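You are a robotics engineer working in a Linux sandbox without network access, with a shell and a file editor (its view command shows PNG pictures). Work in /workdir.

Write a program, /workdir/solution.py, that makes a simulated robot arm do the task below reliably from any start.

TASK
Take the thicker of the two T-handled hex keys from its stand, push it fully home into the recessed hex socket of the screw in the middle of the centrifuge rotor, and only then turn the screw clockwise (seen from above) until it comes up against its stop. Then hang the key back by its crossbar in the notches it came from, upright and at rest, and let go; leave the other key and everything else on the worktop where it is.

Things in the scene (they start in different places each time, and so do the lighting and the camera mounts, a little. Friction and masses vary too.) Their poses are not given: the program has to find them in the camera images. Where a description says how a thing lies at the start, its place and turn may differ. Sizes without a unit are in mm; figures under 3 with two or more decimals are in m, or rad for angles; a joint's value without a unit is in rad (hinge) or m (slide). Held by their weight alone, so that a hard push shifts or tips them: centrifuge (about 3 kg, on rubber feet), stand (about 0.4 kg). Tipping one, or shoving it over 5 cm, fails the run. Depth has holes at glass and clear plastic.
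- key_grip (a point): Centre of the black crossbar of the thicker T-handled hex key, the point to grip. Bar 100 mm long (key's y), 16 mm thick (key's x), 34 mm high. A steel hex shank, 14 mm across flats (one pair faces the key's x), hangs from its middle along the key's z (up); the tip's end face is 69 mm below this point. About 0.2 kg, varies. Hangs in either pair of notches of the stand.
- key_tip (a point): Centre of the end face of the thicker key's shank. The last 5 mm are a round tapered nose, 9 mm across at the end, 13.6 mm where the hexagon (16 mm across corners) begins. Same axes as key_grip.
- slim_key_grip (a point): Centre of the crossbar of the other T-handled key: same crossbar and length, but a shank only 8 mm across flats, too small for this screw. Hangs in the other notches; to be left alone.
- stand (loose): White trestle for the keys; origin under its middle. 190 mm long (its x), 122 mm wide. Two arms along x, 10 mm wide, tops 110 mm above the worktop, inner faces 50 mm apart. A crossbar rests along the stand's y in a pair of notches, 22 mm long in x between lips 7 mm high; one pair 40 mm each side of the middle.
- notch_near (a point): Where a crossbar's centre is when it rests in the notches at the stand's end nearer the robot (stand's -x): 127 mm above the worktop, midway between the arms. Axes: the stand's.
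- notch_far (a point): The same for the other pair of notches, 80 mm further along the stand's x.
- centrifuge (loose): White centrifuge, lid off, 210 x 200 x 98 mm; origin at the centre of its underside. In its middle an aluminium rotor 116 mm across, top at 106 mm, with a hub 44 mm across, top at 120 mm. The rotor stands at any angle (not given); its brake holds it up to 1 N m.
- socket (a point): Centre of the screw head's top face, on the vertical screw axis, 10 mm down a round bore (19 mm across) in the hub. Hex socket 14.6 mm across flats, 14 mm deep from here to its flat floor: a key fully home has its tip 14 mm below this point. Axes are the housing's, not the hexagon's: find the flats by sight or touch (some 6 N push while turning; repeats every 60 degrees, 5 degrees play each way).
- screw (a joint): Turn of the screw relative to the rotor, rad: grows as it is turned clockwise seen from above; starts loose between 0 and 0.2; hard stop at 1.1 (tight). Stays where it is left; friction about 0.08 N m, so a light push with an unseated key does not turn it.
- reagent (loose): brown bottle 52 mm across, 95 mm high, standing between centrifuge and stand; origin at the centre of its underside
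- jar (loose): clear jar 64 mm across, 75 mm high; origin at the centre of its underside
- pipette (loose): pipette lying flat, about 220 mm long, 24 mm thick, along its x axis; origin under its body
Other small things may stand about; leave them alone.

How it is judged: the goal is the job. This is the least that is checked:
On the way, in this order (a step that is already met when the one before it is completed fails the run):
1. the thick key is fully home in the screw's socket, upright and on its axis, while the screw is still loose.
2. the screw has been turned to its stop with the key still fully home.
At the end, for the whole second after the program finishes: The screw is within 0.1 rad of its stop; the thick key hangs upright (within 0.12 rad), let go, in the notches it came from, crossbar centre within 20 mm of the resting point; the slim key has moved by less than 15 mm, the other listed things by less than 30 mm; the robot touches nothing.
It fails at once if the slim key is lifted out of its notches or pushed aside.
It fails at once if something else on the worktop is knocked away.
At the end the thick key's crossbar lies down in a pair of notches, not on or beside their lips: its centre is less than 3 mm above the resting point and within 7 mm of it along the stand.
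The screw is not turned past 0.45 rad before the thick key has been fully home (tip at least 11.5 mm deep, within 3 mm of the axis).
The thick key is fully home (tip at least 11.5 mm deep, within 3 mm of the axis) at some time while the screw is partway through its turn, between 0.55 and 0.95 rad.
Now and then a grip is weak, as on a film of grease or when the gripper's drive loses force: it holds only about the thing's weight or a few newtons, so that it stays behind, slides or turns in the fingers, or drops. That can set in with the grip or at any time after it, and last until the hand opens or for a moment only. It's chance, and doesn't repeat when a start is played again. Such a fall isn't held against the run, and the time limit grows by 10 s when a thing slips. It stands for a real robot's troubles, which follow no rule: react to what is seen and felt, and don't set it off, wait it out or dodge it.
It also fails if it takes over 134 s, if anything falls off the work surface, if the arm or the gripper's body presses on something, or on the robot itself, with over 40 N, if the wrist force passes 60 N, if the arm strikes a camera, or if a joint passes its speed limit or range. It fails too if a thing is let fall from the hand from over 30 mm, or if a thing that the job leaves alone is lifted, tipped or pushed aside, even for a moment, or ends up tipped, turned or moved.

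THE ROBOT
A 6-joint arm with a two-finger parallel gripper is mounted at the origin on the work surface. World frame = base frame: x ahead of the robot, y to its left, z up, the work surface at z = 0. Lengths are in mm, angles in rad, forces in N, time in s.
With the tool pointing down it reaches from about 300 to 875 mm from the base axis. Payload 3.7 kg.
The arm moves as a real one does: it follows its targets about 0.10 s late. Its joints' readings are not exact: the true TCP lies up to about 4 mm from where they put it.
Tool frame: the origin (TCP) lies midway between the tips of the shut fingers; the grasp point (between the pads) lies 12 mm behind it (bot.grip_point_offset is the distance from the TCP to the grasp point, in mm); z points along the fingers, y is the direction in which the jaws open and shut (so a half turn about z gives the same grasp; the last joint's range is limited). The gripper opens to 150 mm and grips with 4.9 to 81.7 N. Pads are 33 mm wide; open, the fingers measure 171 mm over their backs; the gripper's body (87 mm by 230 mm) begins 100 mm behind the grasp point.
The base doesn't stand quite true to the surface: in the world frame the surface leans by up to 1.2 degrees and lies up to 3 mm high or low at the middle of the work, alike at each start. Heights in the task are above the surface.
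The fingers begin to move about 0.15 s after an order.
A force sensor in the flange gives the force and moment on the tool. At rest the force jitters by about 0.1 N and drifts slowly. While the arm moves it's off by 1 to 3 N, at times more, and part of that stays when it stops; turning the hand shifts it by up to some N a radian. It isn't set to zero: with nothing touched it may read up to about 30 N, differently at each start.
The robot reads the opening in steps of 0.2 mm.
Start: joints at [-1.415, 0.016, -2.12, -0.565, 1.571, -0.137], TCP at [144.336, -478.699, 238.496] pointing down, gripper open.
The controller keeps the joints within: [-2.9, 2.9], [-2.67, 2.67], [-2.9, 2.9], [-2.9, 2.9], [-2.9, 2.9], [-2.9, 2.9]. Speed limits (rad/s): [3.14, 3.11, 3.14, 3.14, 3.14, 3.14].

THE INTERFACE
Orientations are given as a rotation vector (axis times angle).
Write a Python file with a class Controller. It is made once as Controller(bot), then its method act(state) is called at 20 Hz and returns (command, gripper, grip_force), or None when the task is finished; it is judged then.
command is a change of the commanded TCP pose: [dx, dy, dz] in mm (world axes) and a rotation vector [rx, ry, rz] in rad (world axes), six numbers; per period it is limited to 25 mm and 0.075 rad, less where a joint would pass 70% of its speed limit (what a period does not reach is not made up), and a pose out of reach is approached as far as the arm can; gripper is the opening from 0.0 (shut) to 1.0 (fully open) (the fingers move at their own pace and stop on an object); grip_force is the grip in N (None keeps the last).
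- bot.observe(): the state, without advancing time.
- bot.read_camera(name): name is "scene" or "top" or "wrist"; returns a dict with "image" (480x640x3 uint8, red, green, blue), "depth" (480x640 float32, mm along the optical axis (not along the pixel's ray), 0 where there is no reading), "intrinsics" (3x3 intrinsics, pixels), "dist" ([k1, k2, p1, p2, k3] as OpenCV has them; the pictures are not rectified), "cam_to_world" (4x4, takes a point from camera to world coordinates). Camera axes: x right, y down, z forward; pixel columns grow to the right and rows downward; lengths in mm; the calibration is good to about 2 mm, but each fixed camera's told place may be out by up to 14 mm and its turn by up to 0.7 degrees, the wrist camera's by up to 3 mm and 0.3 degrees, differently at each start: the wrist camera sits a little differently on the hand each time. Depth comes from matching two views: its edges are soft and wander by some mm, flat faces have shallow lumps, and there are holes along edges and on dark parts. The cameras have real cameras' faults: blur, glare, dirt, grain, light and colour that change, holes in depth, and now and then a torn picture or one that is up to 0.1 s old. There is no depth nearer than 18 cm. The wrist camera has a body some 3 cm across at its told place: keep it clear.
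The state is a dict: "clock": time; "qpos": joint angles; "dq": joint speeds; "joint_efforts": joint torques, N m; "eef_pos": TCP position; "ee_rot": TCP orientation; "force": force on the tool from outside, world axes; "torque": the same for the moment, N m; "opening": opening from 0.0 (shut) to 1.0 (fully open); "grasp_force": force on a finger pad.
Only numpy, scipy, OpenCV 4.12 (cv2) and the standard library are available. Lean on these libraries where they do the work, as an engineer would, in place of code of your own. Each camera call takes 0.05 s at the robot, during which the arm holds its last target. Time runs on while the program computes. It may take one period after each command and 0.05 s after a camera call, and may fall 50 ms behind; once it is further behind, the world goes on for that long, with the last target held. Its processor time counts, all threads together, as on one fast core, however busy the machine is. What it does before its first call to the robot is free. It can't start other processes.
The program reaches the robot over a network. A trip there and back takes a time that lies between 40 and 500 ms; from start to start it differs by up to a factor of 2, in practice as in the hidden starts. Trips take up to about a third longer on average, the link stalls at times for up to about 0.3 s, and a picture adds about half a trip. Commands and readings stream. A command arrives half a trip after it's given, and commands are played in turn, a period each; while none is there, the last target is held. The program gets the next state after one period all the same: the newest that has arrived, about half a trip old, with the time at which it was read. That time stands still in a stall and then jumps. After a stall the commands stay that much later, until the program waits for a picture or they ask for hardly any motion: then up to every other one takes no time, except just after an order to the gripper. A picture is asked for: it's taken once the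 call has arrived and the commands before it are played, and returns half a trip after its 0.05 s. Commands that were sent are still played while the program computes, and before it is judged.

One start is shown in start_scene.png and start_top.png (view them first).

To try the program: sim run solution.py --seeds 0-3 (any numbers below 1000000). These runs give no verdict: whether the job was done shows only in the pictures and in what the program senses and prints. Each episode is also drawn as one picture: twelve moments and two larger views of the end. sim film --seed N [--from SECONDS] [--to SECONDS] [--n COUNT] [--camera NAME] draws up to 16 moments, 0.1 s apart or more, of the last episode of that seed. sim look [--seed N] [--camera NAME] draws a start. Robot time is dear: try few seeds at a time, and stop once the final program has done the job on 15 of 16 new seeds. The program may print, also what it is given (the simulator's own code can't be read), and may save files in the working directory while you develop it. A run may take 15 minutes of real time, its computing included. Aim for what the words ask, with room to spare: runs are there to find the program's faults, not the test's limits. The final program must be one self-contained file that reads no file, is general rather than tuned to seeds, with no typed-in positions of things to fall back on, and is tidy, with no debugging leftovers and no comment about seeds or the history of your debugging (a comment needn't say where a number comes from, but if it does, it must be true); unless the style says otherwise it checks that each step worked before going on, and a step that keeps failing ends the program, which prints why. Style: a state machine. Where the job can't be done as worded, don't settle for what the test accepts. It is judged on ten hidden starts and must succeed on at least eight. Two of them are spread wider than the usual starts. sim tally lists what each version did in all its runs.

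View /workdir/start_scene.png

View /workdir/start_top.png

```bash
cd /workdir; ls -la; sim --help; sim run --help; sim look --help; sim film --help; nproc; python3 -c "import numpy,scipy,cv2;print(numpy.__version__,scipy.__version__,cv2.__version__)"
```

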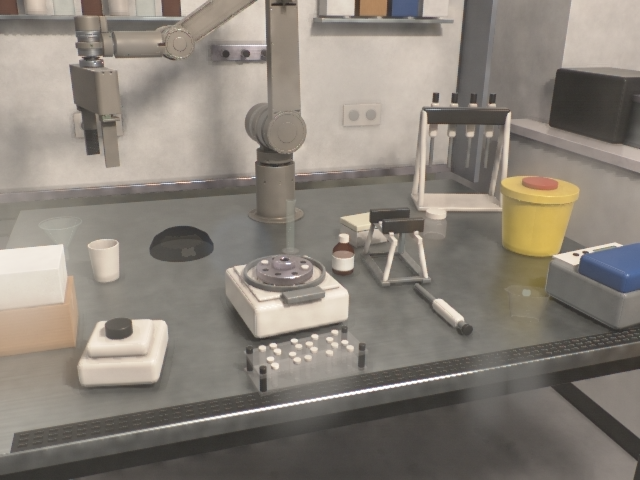

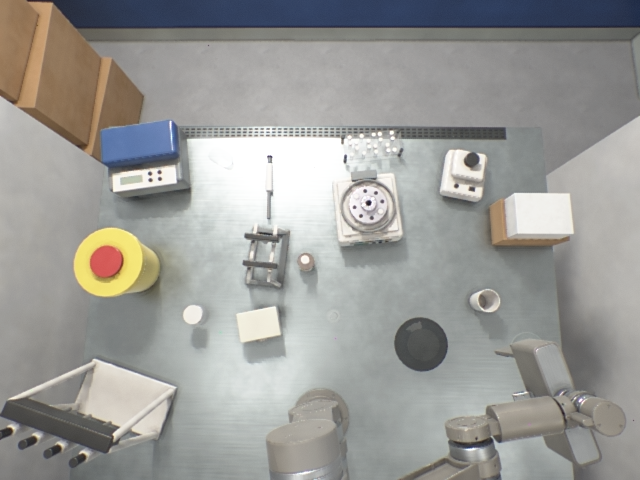

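```text
total 704
drwxr-xr-x  3 agent agent   4096 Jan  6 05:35 .
drwxr-xr-x 23 root  root    4096 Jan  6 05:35 ..
drwxr-xr-x  2 agent agent   4096 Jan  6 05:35 pics
-rw-r--r--  1 agent agent 351300 Jan  1  1970 start_scene.png
-rw-r--r--  1 agent agent 354906 Jan  1  1970 start_top.png
usage: sim [-h] {run,look,film,tally} ...

positional arguments:
  {run,look,film,tally}

options:
  -h, --help            show this help message and exit
usage: sim run [-h] [--seeds SEEDS] [--film] program

positional arguments:
  program

options:
  -h, --help     show this help message and exit
  --seeds SEEDS
  --film
usage: sim look [-h] [--seed SEED] [--camera CAMERA]

options:
  -h, --help       show this help message and exit
  --seed SEED
  --camera CAMERA
usage: sim film [-h] [--seed SEED] [--from START] [--to STOP] [--n N]
                [--camera CAMERA]

options:
  -h, --help       show this help message and exit
  --seed SEED
  --from START
  --to STOP
  --n N
  --camera CAMERA
4
2.3.5 1.16.1 4.12.0
```

```bash
cd /workdir; for s in 1 2 3 4 5 6; do sim look --seed $s --camera top; done; sim look --seed 1 --camera wrist; ls pics; sim tally
```

```text
picture: /workdir/pics/look_1.png
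picture: /workdir/pics/look_2.png
picture: /workdir/pics/look_3.png
picture: /workdir/pics/look_4.png
picture: /workdir/pics/look_5.png
picture: /workdir/pics/look_6.png
picture: /workdir/pics/look_7.png
look_1.png
look_2.png
look_3.png
look_4.png
look_5.png
look_6.png
look_7.png
no runs yet
```

```bash
cd /workdir; python3 -c "
import cv2,numpy as np
I=[cv2.imread(f'pics/look_{i}.png') for i in range(1,8)]
print([i.shape for i in I])
cv2.imwrite('m.png',np.vstack([np.hstack(I[0:3]),np.hstack(I[3:6])]))"
```

View /workdir/m.png

View /workdir/pics/look_7.png

```text
[(480, 640, 3), (480, 640, 3), (480, 640, 3), (480, 640, 3), (480, 640, 3), (480, 640, 3), (480, 640, 3)]
```

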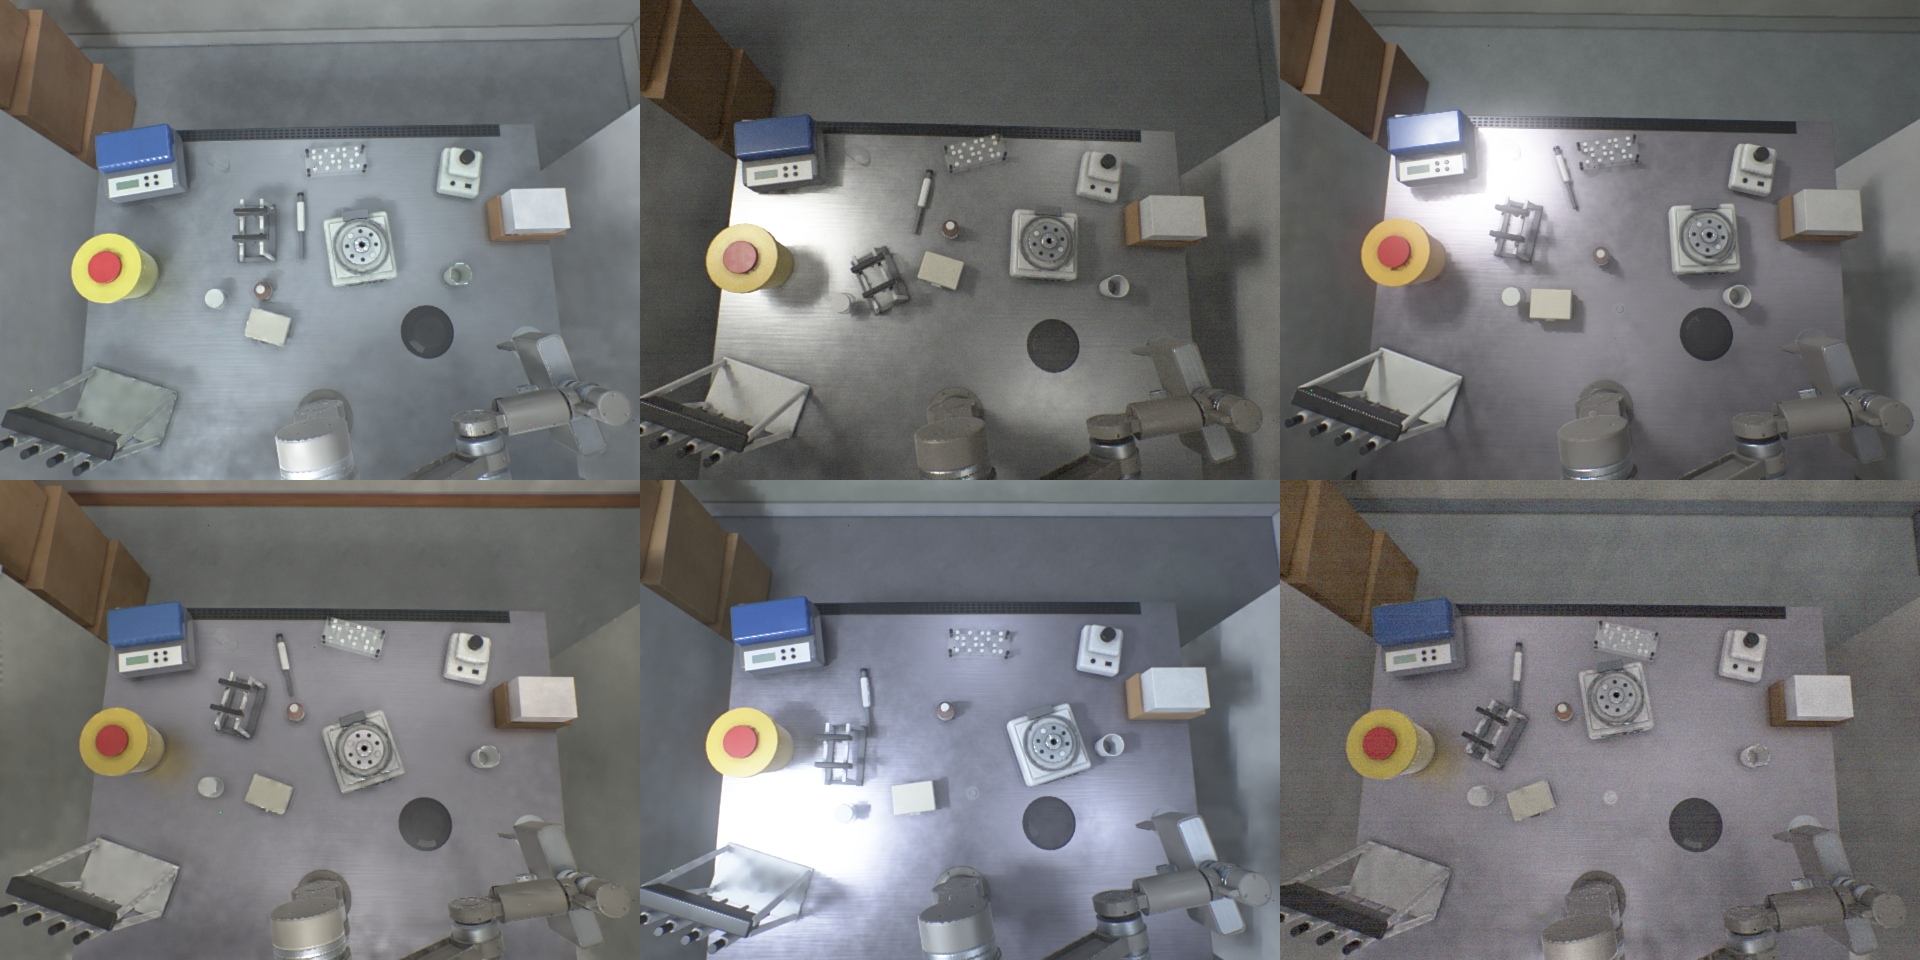

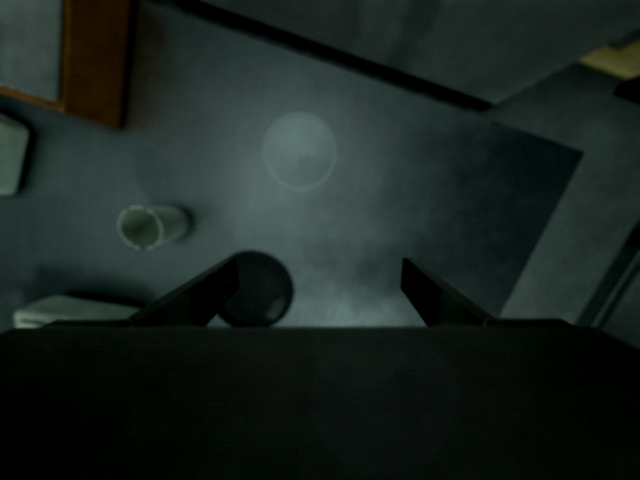

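```bash
cd /workdir; mkdir -p data; cat > probe0.py <<'E'
import numpy as np, pickle, time, os
class Controller:
    def __init__(s,bot):
        s.bot=bot
    def act(s,st):
        np.set_printoptions(precision=3,suppress=True)
        d={'st':st}
        print(st, s.bot.grip_point_offset, [a for a in dir(s.bot) if a[0]!='_'])
        for n in ('top','scene','wrist','top'):
            t=s.bot.observe()['clock']
            c=s.bot.read_camera(n); d[n if n not in d else n+'2']=c
            print(n,t,s.bot.observe()['clock'],c.keys(),c['intrinsics'],c['dist'],c['cam_to_world'])
        k=len([f for f in os.listdir('data') if f.startswith('s0')])
        pickle.dump(d,open(f'data/s0_{time.time_ns()}.pkl','wb'))
        return None
E
sim run probe0.py --seeds 0-7 > out.txt; head -90 out.txt; ls -la data
```

```text
seed 0: ran (3.44 s)
  peaks (forces smoothed over 0.04 s; joint_speed as a share of its limit): {'wrist_N': 0.02, 'joint_speed': 0.0}
  printed:
    {'clock': 0.0, 'qpos': array([-1.415,  0.016, -2.12 , -0.564,  1.571, -0.137]), 'dq': array([ 0.   , -0.   , -0.001, -0.001, -0.001, -0.   ]), 'joint_efforts': array([  0.142, -17.444,  16.747,  -4.772,   0.005,   0.006]), 'eef_pos': array([ 144.248, -478.156,  237.76 ]), 'ee_rot': array([-2.521,  1.873,  0.002]), 'force': array([  6.011,  11.339, -18.979]), 'torque': array([ 0.385, -0.021,  0.11 ]), 'grasp_force': 0.0, 'opening': 1.0003933333333335} 11.5 ['Unreachable', 'grip_point_offset', 'observe', 'read_camera']
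    top 0.0 0.3667 dict_keys(['image', 'depth', 'intrinsics', 'dist', 'cam_to_world']) [[392.13   0.   325.23]
     [  0.   391.63 247.35]
     [  0.     0.     1.  ]] [-0.05   0.06   0.     0.001 -0.02 ] [[  -0.013   -0.987    0.161  326.594]
     [  -1.       0.012   -0.01    -8.765]
     [   0.008   -0.161   -0.987 1231.753]
     [   0.       0.       0.       1.   ]]
    scene 0.3667 0.9333 dict_keys(['image', 'depth', 'intrinsics', 'dist', 'cam_to_world']) [[616.667   0.    319.5  ]
     [  0.    616.667 239.5  ]
     [  0.      0.      1.   ]] [0. 0. 0. 0. 0.] [[   0.316    0.35    -0.882 1738.868]
     [   0.949   -0.116    0.294 -416.967]
     [   0.001   -0.93    -0.369  630.951]
     [   0.       0.       0.       1.   ]]
    wrist 0.9333 1.4333 dict_keys(['image', 'depth', 'intrinsics', 'dist', 'cam_to_world']) [[233.879   0.    330.199]
     [  0.    233.444 245.186]
     [  0.      0.      1.   ]] [0. 0. 0. 0. 0.] [[  -0.958   -0.281   -0.065  157.526]
     [  -0.288    0.932    0.22  -551.223]
     [  -0.001    0.23    -0.973  443.992]
     [   0.       0.       0.       1.   ]]
    top 1.4333 1.9917 dict_keys(['image', 'depth', 'intrinsics', 'dist', 'cam_to_world']) [[392.13   0.   325.23]
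     [  0.   391.63 247.35]
     [  0.     0.     1.  ]] [-0.05   0.06   0.     0.001 -0.02 ] [[  -0.013   -0.987    0.161  326.594]
     [  -1.       0.012   -0.01    -8.765]
     [   0.008   -0.161   -0.987 1231.753]
     [   0.       0.       0.       1.   ]]
seed 1: ran (3.06 s)
  peaks (forces smoothed over 0.04 s; joint_speed as a share of its limit): {'wrist_N': 0.02, 'joint_speed': 0.0}
  printed:
    {'clock': 0.0, 'qpos': array([-1.415,  0.016, -2.12 , -0.564,  1.571, -0.137]), 'dq': array([-0.   ,  0.   , -0.001, -0.001,  0.001,  0.001]), 'joint_efforts': array([  0.145, -17.463,  16.754,  -4.77 ,   0.021,   0.014]), 'eef_pos': array([ 144.249, -478.155,  237.758]), 'ee_rot': array([-2.521,  1.873,  0.002]), 'force': array([  1.629, -10.962,  -4.898]), 'torque': array([ 0.032, -0.004,  0.028]), 'grasp_force': 0.0, 'opening': 1.0003933333333335} 11.5 ['Unreachable', 'grip_point_offset', 'observe', 'read_camera']
    top 0.0 0.3167 dict_keys(['image', 'depth', 'intrinsics', 'dist', 'cam_to_world']) [[392.13   0.   325.23]
     [  0.   391.63 247.35]
     [  0.     0.     1.  ]] [-0.05   0.06   0.     0.001 -0.02 ] [[  -0.02    -0.985    0.17   299.264]
     [  -1.       0.02    -0.001    4.926]
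     [  -0.003   -0.17    -0.985 1246.499]
     [   0.       0.       0.       1.   ]]
    scene 0.3167 0.7083 dict_keys(['image', 'depth', 'intrinsics', 'dist', 'cam_to_world']) [[616.667   0.    319.5  ]
     [  0.    616.667 239.5  ]
     [  0.      0.      1.   ]] [0. 0. 0. 0. 0.] [[   0.329    0.335   -0.883 1744.904]
     [   0.944   -0.112    0.31  -436.352]
     [   0.005   -0.936   -0.353  585.015]
     [   0.       0.       0.       1.   ]]
    wrist 0.7083 1.1167 dict_keys(['image', 'depth', 'intrinsics', 'dist', 'cam_to_world']) [[233.879   0.    330.199]
     [  0.    233.444 245.186]
     [  0.      0.      1.   ]] [0. 0. 0. 0. 0.] [[  -0.958   -0.281   -0.065  157.527]
     [  -0.288    0.932    0.22  -551.222]
     [  -0.001    0.23    -0.973  443.991]
     [   0.       0.       0.       1.   ]]
    top 1.1167 1.5833 dict_keys(['image', 'depth', 'intrinsics', 'dist', 'cam_to_world']) [[392.13   0.   325.23]
     [  0.   391.63 247.35]
     [  0.     0.     1.  ]] [-0.05   0.06   0.     0.001 -0.02 ] [[  -0.02    -0.985    0.17   299.264]
     [  -1.       0.02    -0.001    4.926]
     [  -0.003   -0.17    -0.985 1246.499]
     [   0.       0.       0.       1.   ]]
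seed 2: ran (3.51 s)
  peaks (forces smoothed over 0.04 s; joint_speed as a share of its limit): {'wrist_N': 0.02, 'joint_speed': 0.0}
  printed:
    {'clock': 0.0, 'qpos': array([-1.415,  0.016, -2.12 , -0.564,  1.571, -0.137]), 'dq': array([-0.   , -0.   ,  0.   , -0.   ,  0.   , -0.001]), 'joint_efforts': array([  0.142, -17.476,  16.746,  -4.773,   0.006,  -0.011]), 'eef_pos': array([ 144.25 , -478.154,  237.759]), 'ee_rot': array([-2.521,  1.873,  0.002]), 'force': array([ -0.451,  -4.052, -16.328]), 'torque': array([ 0.081, -0.248,  0.06 ]), 'grasp_force': 0.0, 'opening': 1.0003933333333335} 11.5 ['Unreachable', 'grip_point_offset', 'observe', 'read_camera']
    top 0.0 0.35 dict_keys(['image', 'depth', 'intrinsics', 'dist', 'cam_to_world']) [[392.13   0.   325.23]
     [  0.   391.63 247.35]
     [  0.     0.     1.  ]] [-0.05   0.06   0.     0.001 -0.02 ] [[   0.013   -0.986    0.169  317.773]
     [  -0.999   -0.018   -0.029   18.15 ]
     [   0.032   -0.168   -0.985 1260.571]
     [   0.       0.       0.       1.   ]]
    scene 0.35 0.8917 dict_keys(['image', 'depth', 'intrinsics', 'dist', 'cam_to_world']) [[616.667   0.    319.5  ]
     [  0.    616.667 239.5  ]
     [  0.      0.      1.   ]] [0. 0. 0. 0. 0.] [[   0.307    0.343   -0.888 1755.507]
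     [   0.951   -0.134    0.277 -404.513]
     [  -0.024   -0.93    -0.368  608.626]
     [   0.       0.       0.       1.   ]]
    wrist 0.8917 1.4417 dict_keys(['image', 'depth', 'intrinsics', 'dist', 'cam_to_world']) [[233.879   0.    330.199]
     [  0.    233.444 245.186]
     [  0.      0.      1.   ]] [0. 0. 0. 0. 0.] [[  -0.958   -0.281   -0.065  157.528]
     [  -0.288    0.932    0.22  -551.223]
     [  -0.001    0.23    -0.973  443.99 ]
     [   0.       0.       0.       1.   ]]
    top 1.4417 2.05 dict_keys(['image', 'depth', 'intrinsics', 'dist', 'cam_to_world']) [[392.13   0.   325.23]
     [  0.   391.63 247.35]
     [  0.     0.     1.  ]] [-0.05   0.06   0.     0.001 -0.02 ] [[   0.013   -0.986    0.169  317.773]
     [  -0.999   -0.018   -0.029   18.15 ]
     [   0.032   -0.168   -0.985 1260.571]
     [   0.       0.       0.       1.   ]]
seed 3: ran (4.13 s)
  peaks (forces smoothed over 0.04 s; joint_speed as a share of its limit): {'wrist_N': 0.02, 'joint_speed': 0.0}
  printed:
    {'clock': 0.0, 'qpos': array([-1.415,  0.016, -2.12 , -0.564,  1.571, -0.137]), 'dq': array([-0.001,  0.001, -0.   ,  0.   , -0.   , -0.001]), 'joint_efforts': array([  0.13 , -17.498,  16.743,  -4.756,   0.013,  -0.002]), 'eef_pos': array([ 144.25 , -478.154,  237.758]), 'ee_rot': array([-2.521,  1.873,  0.002]), 'force': array([5.398, 0.09 , 0.722]), 'torque': array([-0.009, -0.069,  0.048]), 'grasp_force': 0.0, 'opening': 1.0003933333333335} 11.5 ['Unreachable', 'grip_point_offset', 'observe', 'read_camera']
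    top 0.0 0.4917 dict_keys(['image', 'depth', 'intrinsics', 'dist', 'cam_to_world']) [[392.13   0.   325.23]
     [  0.   391.63 247.35]
total 67240
drwxr-xr-x 2 agent agent    4096 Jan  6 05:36 .
drwxr-xr-x 4 agent agent    4096 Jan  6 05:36 ..
-rw-r--r-- 1 agent agent 8604212 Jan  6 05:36 s0_1799213808485578372.pkl
-rw-r--r-- 1 agent agent 8604212 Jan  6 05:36 s0_1799213808572061263.pkl
-rw-r--r-- 1 agent agent 8604212 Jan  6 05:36 s0_1799213808720285956.pkl
-rw-r--r-- 1 agent agent 8604212 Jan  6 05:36 s0_1799213810817454956.pkl
-rw-r--r-- 1 agent agent 8604212 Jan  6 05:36 s0_1799213815553790433.pkl
-rw-r--r-- 1 agent agent 8604212 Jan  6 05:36 s0_1799213815677746345.pkl
-rw-r--r-- 1 agent agent 8604212 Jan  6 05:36 s0_1799213816895145237.pkl
-rw-r--r-- 1 agent agent 8604212 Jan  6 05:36 s0_1799213819877668612.pkl
```

```bash
cd /workdir; cat > u.py <<'E'
import numpy as np,cv2,pickle,glob
from scipy.spatial.transform import Rotation as R
np.set_printoptions(precision=3,suppress=True,linewidth=160)
def cloud(c):
    v,u=np.mgrid[:480,:640]
    n=cv2.undistortPoints(np.stack([u,v],-1).reshape(-1,1,2).astype(np.float32),np.array(c['intrinsics']),np.array(c['dist'])).reshape(480,640,2)
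    P=np.dstack([n,np.ones((480,640))])*c['depth'][...,None]
    T=c['cam_to_world'];W=P@T[:3,:3].T+T[:3,3]
    W[c['depth']==0]=np.nan
    return W
def hz(W,lo=-20,hi=180):
    z=W[...,2];o=cv2.applyColorMap(np.clip(np.nan_to_num((z-lo)/(hi-lo)*255),0,255).astype(np.uint8),cv2.COLORMAP_TURBO);o[np.isnan(z)]=0;return o
def load(p): return [pickle.load(open(f,'rb')) for f in sorted(glob.glob(p))]
E
python3 -c "
from u import *
D=load('data/s0*')
rows=[]
for d in D[:4]:
    c=d['top'];s=d['scene']
    f=lambda a:cv2.resize(a[130:330,160:460],None,fx=1.6,fy=1.6,interpolation=cv2.INTER_CUBIC)
    g=lambda a:cv2.resize(a[170:370,200:500],None,fx=1.6,fy=1.6,interpolation=cv2.INTER_CUBIC)
    rows.append(np.hstack([f(c['image'][...,::-1]),f(hz(cloud(c))),g(s['image'][...,::-1]),g(hz(cloud(s)))]))
cv2.imwrite('m.png',np.vstack(rows))
d=D[0];st=d['st'];T=np.eye(4);T[:3,:3]=R.from_rotvec(st['ee_rot']).as_matrix();T[:3,3]=st['eef_pos']
print(T);print(np.linalg.inv(T)@d['wrist']['cam_to_world'])
cv2.imwrite('m2.png',np.vstack([np.hstack([d['wrist']['image'][...,::-1],hz(cloud(d['wrist']),-20,300)]) for d in D[:3]]))
"
```

View /workdir/m.png

View /workdir/m2.png

```text
[[   0.289   -0.957   -0.     144.249]
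 [  -0.957   -0.289    0.002 -478.155]
 [  -0.002   -0.      -1.     237.758]
 [   0.       0.       0.       1.   ]]
[[  -0.      -0.974   -0.228   73.422]
 [   1.      -0.      -0.001    8.325]
 [   0.001   -0.228    0.974 -206.366]
 [   0.       0.       0.       1.   ]]
```

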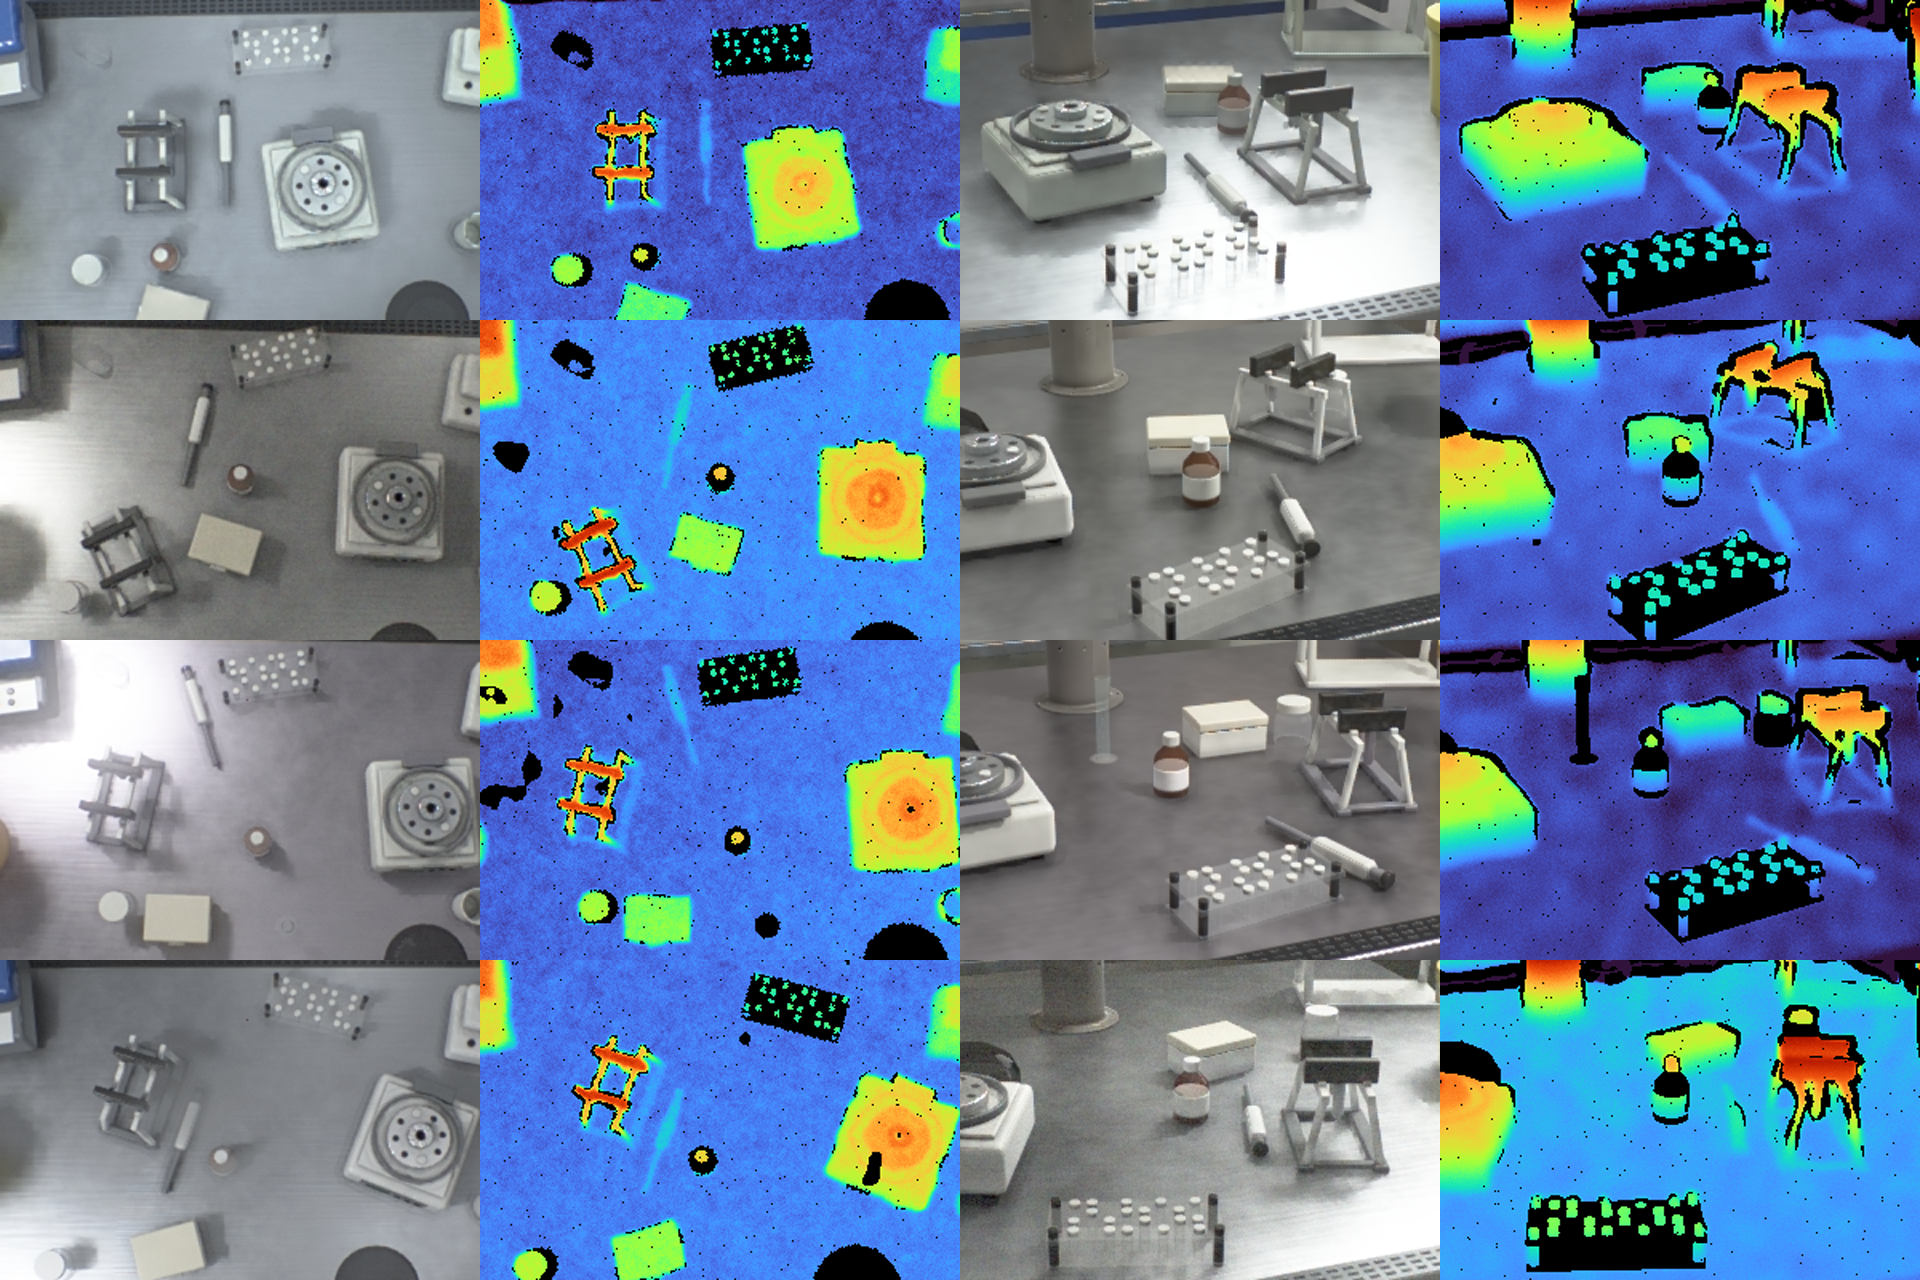

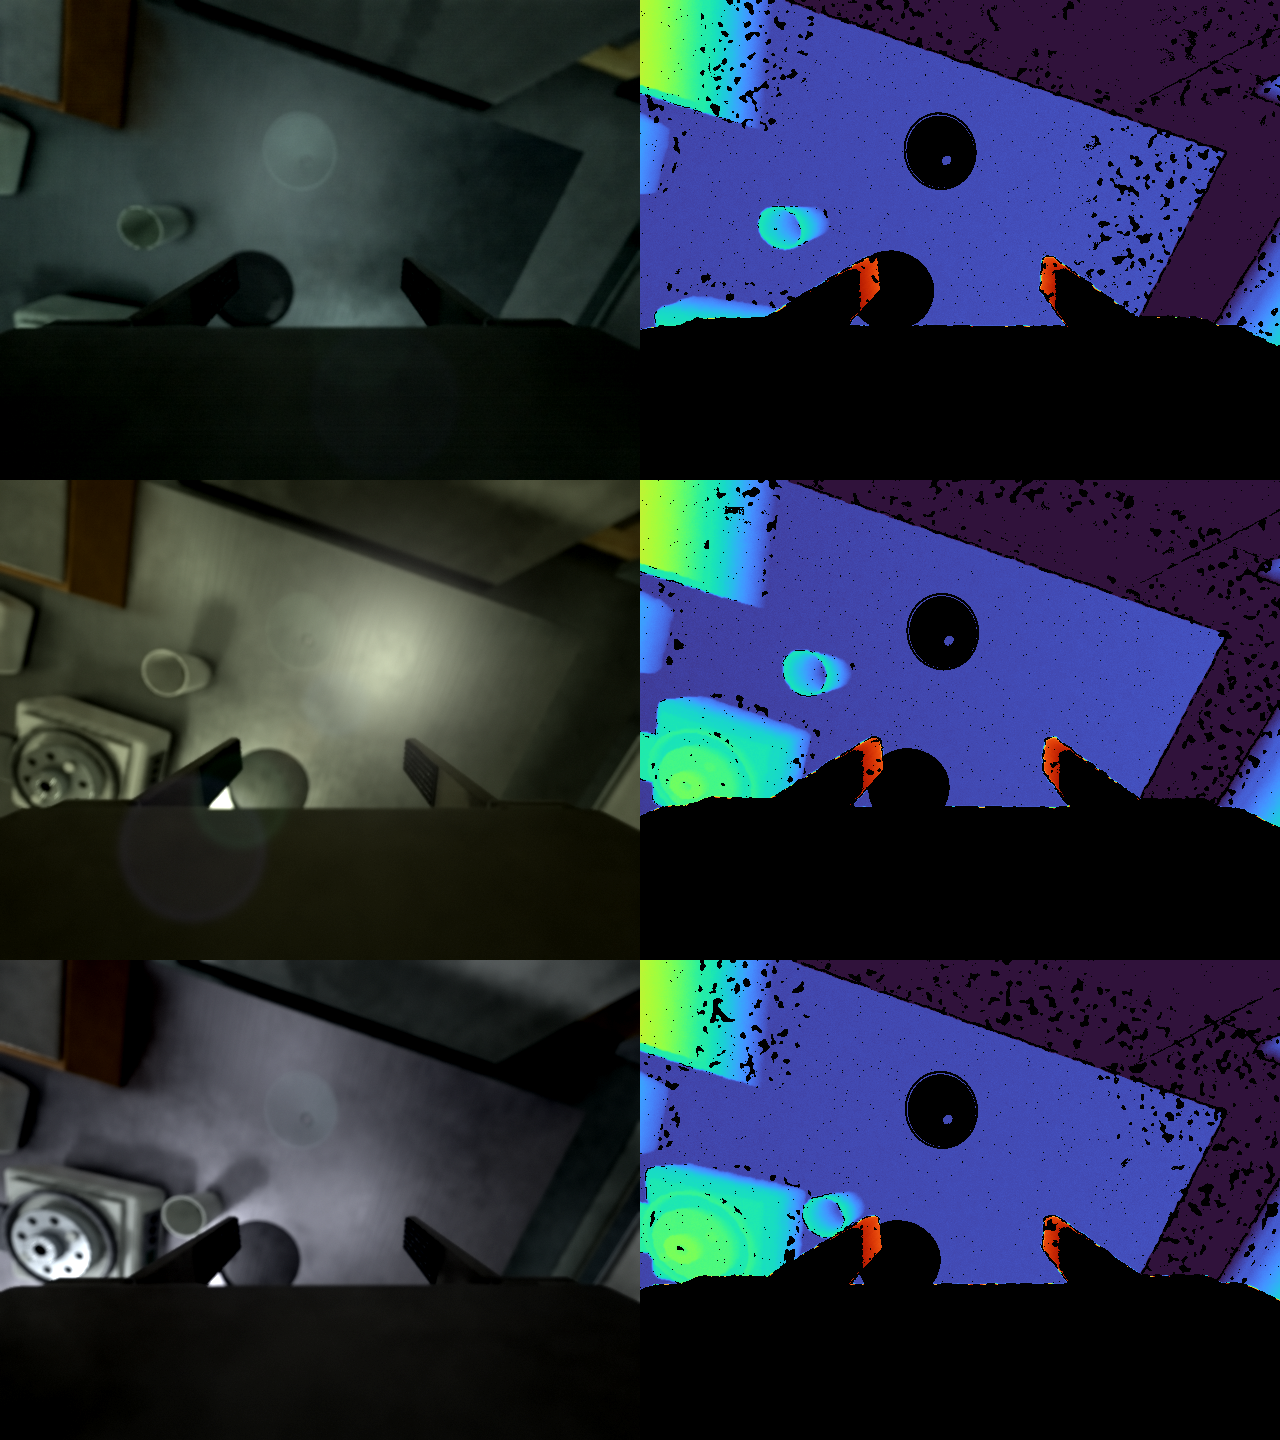

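```bash
cd /workdir; cat > vis.py <<'E'
import cv2
import numpy as np
from scipy.spatial.transform import Rotation

UP = np.array([0.0, 0.0, 1.0])

def point_cloud(shot, step=1):
    rows, cols = np.mgrid[:480:step, :640:step]
    depth = shot["depth"][::step, ::step]
    seen = depth > 0
    pixels = np.stack([cols[seen], rows[seen]], -1).astype(np.float32)
    K = shot["intrinsics"]
    if np.any(shot["dist"]):
        flat = cv2.undistortPoints(pixels[:, None], K, np.asarray(shot["dist"]))[:, 0]
    else:
        flat = (pixels - K[:2, 2]) / [K[0, 0], K[1, 1]]
    local = np.column_stack([flat, np.ones(len(flat))]) * depth[seen][:, None]
    pose = shot["cam_to_world"]
    return local @ pose[:3, :3].T + pose[:3, 3]

def fit_worktop(points):
    near = points[np.abs(points[:, 2]) < 45][::7]
    design = np.column_stack([near[:, :2], np.ones(len(near))])
    plane = np.array([0.0, 0.0, np.median(near[:, 2])])
    for band in (20, 10, 6, 4):
        keep = np.abs(design @ plane - near[:, 2]) < band
        plane = np.linalg.lstsq(design[keep], near[keep, 2], rcond=None)[0]
    return plane

def heights(points, plane):
    return points[:, 2] - points[:, :2] @ plane[:2] - plane[2]

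CELL=4.0; LO=np.array([150.,-600.]); HI=np.array([900.,600.])
def height_map(points, plane):
    shape=((HI-LO)/CELL).astype(int)
    cell=np.rint((points[:,:2]-LO)/CELL).astype(int)
    ok=np.all((cell>=0)&(cell<shape),1)
    grid=np.full(shape,np.nan,np.float32)
    h=heights(points,plane)[ok]; o=np.argsort(h)
    grid[cell[ok,0][o],cell[ok,1][o]]=h[o]
    return grid
def vote(grid,lo,hi):
    return np.where(np.isnan(grid),0,np.where((grid>lo)&(grid<hi),1,-1)).astype(np.float32)
def match(layers):
    s=sum(cv2.filter2D(v,-1,(m/m.sum()).astype(np.float32),borderType=cv2.BORDER_CONSTANT) for v,m in layers)/len(layers)
    i=np.unravel_index(s.argmax(),s.shape)
    return s[i],LO+CELL*np.array(i)
def find_centrifuge(grid):
    x,y=np.mgrid[-36:37,-36:37]*CELL; r=np.hypot(x,y)
    return match([(vote(grid,110,130),r<20),(vote(grid,99,115),(r>28)&(r<54)),(vote(grid,70,104),(r>64)&(r<95))])
def find_stand(grid):
    X,Y=np.mgrid[-24:25,-24:25]*CELL
    bar,arm,low=vote(grid,122,165),vote(grid,85,135),vote(grid,-30,100)
    out=[]
    for a in np.radians(np.arange(-90,90,5)):
        x=np.abs(X*np.cos(a)+Y*np.sin(a));y=np.abs(-X*np.sin(a)+Y*np.cos(a))
        out.append((*match([(bar,(abs(x-40)<7)&(y<48)),(arm,(abs(y-30)<5)&(x<24)),(low,(x<22)&((y<16)|(abs(y-55)<10)))]),a))
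    return max(out,key=lambda o:o[0])
E
python3 -c "
from u import *;from vis import *;import time
D=load('data/s0*');ims=[]
for d in D:
  for k in('top','top2'):
    t=time.time()
    P=point_cloud(d[k]);P=P[np.all((P[:,:2]>LO)&(P[:,:2]<HI),1)];pl=fit_worktop(P);g=height_map(P,pl);c=find_centrifuge(g);s=find_stand(g)
    print(pl,c,s,round(time.time()-t,2))
  print('  wrist',fit_worktop(point_cloud(d['wrist'])))
  im=cv2.resize(hz(g[...,None].repeat(3,2),0,260),None,fx=2,fy=2,interpolation=0)
  for p in(c[1],s[1]):cv2.circle(im,tuple((((p-LO)/CELL)[::-1]*2).astype(int).tolist()),4,(255,255,255),-1)
  ims.append(im)
ims.append(im*0)
cv2.imwrite('m.png',np.vstack([np.hstack(ims[i:i+3]) for i in(0,3,6)]))
# cylinder height
c=D[2]['scene'];T=c['cam_to_world'];K=c['intrinsics']
ray=lambda u,v:T[:3,:3]@np.linalg.inv(K)@[u,v,1]
r=ray(200+143/1.6,170+118/1.6);p=T[:3,3]-r*T[2,3]/r[2];r2=ray(200+143/1.6,170+35/1.6);print(p,T[:3,3]+r2*(p[0]-T[0,3])/r2[0])
"
```

View /workdir/m.png

```text
[-0.008  0.004  3.525] (np.float32(0.87641555), array([ 502., -104.])) (np.float32(0.7106745), array([566., 224.]), np.float64(0.0)) 0.53
[-0.008  0.004  3.53 ] (np.float32(0.8846778), array([ 502., -100.])) (np.float32(0.7197487), array([566., 224.]), np.float64(0.0)) 0.51
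  wrist [-0.006  0.     7.331]
[ 0.001 -0.005 14.99 ] (np.float32(0.8839534), array([ 534., -260.])) (np.float32(0.6280961), array([770., 496.]), np.float64(0.17453292519943295)) 0.56
[ 0.    -0.004 15.122] (np.float32(0.8678045), array([ 534., -260.])) (np.float32(0.6583066), array([422., 252.]), np.float64(0.4363323129985824)) 0.54
  wrist [-0.009 -0.002  4.921]
[-0.006 -0.015 12.588] (np.float32(0.95255136), array([ 526., -304.])) (np.float32(0.5909764), array([550., 288.]), np.float64(-0.2617993877991494)) 0.51
[-0.008 -0.015 13.204] (np.float32(0.8713687), array([ 530., -300.])) (np.float32(0.6029607), array([762., 476.]), np.float64(0.3490658503988659)) 0.51
  wrist [-0.005  0.001  6.737]
[-0.008 -0.005 15.817] (np.float32(0.8638007), array([ 526., -296.])) (np.float32(0.61449116), array([766., 504.]), np.float64(0.08726646259971647)) 0.48
[-0.008 -0.005 15.797] (np.float32(0.87483835), array([ 526., -300.])) (np.float32(0.6272023), array([638., 220.]), np.float64(-0.3490658503988659)) 0.41
  wrist [-0.003  0.001  7.87 ]
[-0.009 -0.006 -4.912] (np.float32(0.9427956), array([ 438., -108.])) (np.float32(0.58467025), array([754., 516.]), np.float64(0.0)) 0.44
[-0.009 -0.006 -4.901] (np.float32(0.8846443), array([ 438., -108.])) (np.float32(0.60997725), array([758., 496.]), np.float64(0.17453292519943295)) 0.41
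  wrist [-0.006  0.001  4.525]
[-0.003 -0.015  4.375] (np.float32(0.90104294), array([602., -52.])) (np.float32(0.6940288), array([494., 320.]), np.float64(-0.4363323129985824)) 0.53
[-0.003 -0.015  4.372] (np.float32(0.8771464), array([602., -52.])) (np.float32(0.6200256), array([750., 512.]), np.float64(0.17453292519943295)) 0.43
  wrist [-0.006  0.001  9.158]
[-0.005 -0.006 -6.701] (np.float32(0.8301568), array([ 446., -272.])) (np.float32(0.66777754), array([434., 364.]), np.float64(0.0)) 0.41
[-0.005 -0.006 -6.668] (np.float32(0.8866342), array([ 446., -272.])) (np.float32(0.69463176), array([434., 360.]), np.float64(0.0)) 0.46
  wrist [-0.007 -0.001  4.037]
[ 0.004 -0.007 -4.17 ] (np.float32(0.8736189), array([ 638., -172.])) (np.float32(0.6535625), array([478., 240.]), np.float64(0.0)) 0.4
[ 0.005 -0.007 -4.505] (np.float32(0.84227484), array([ 638., -172.])) (np.float32(0.63330144), array([750., 516.]), np.float64(0.08726646259971647)) 0.49
  wrist [-0.009  0.002  8.244]
[317.134 -43.088   0.   ] [317.134 -38.079 140.803]
```

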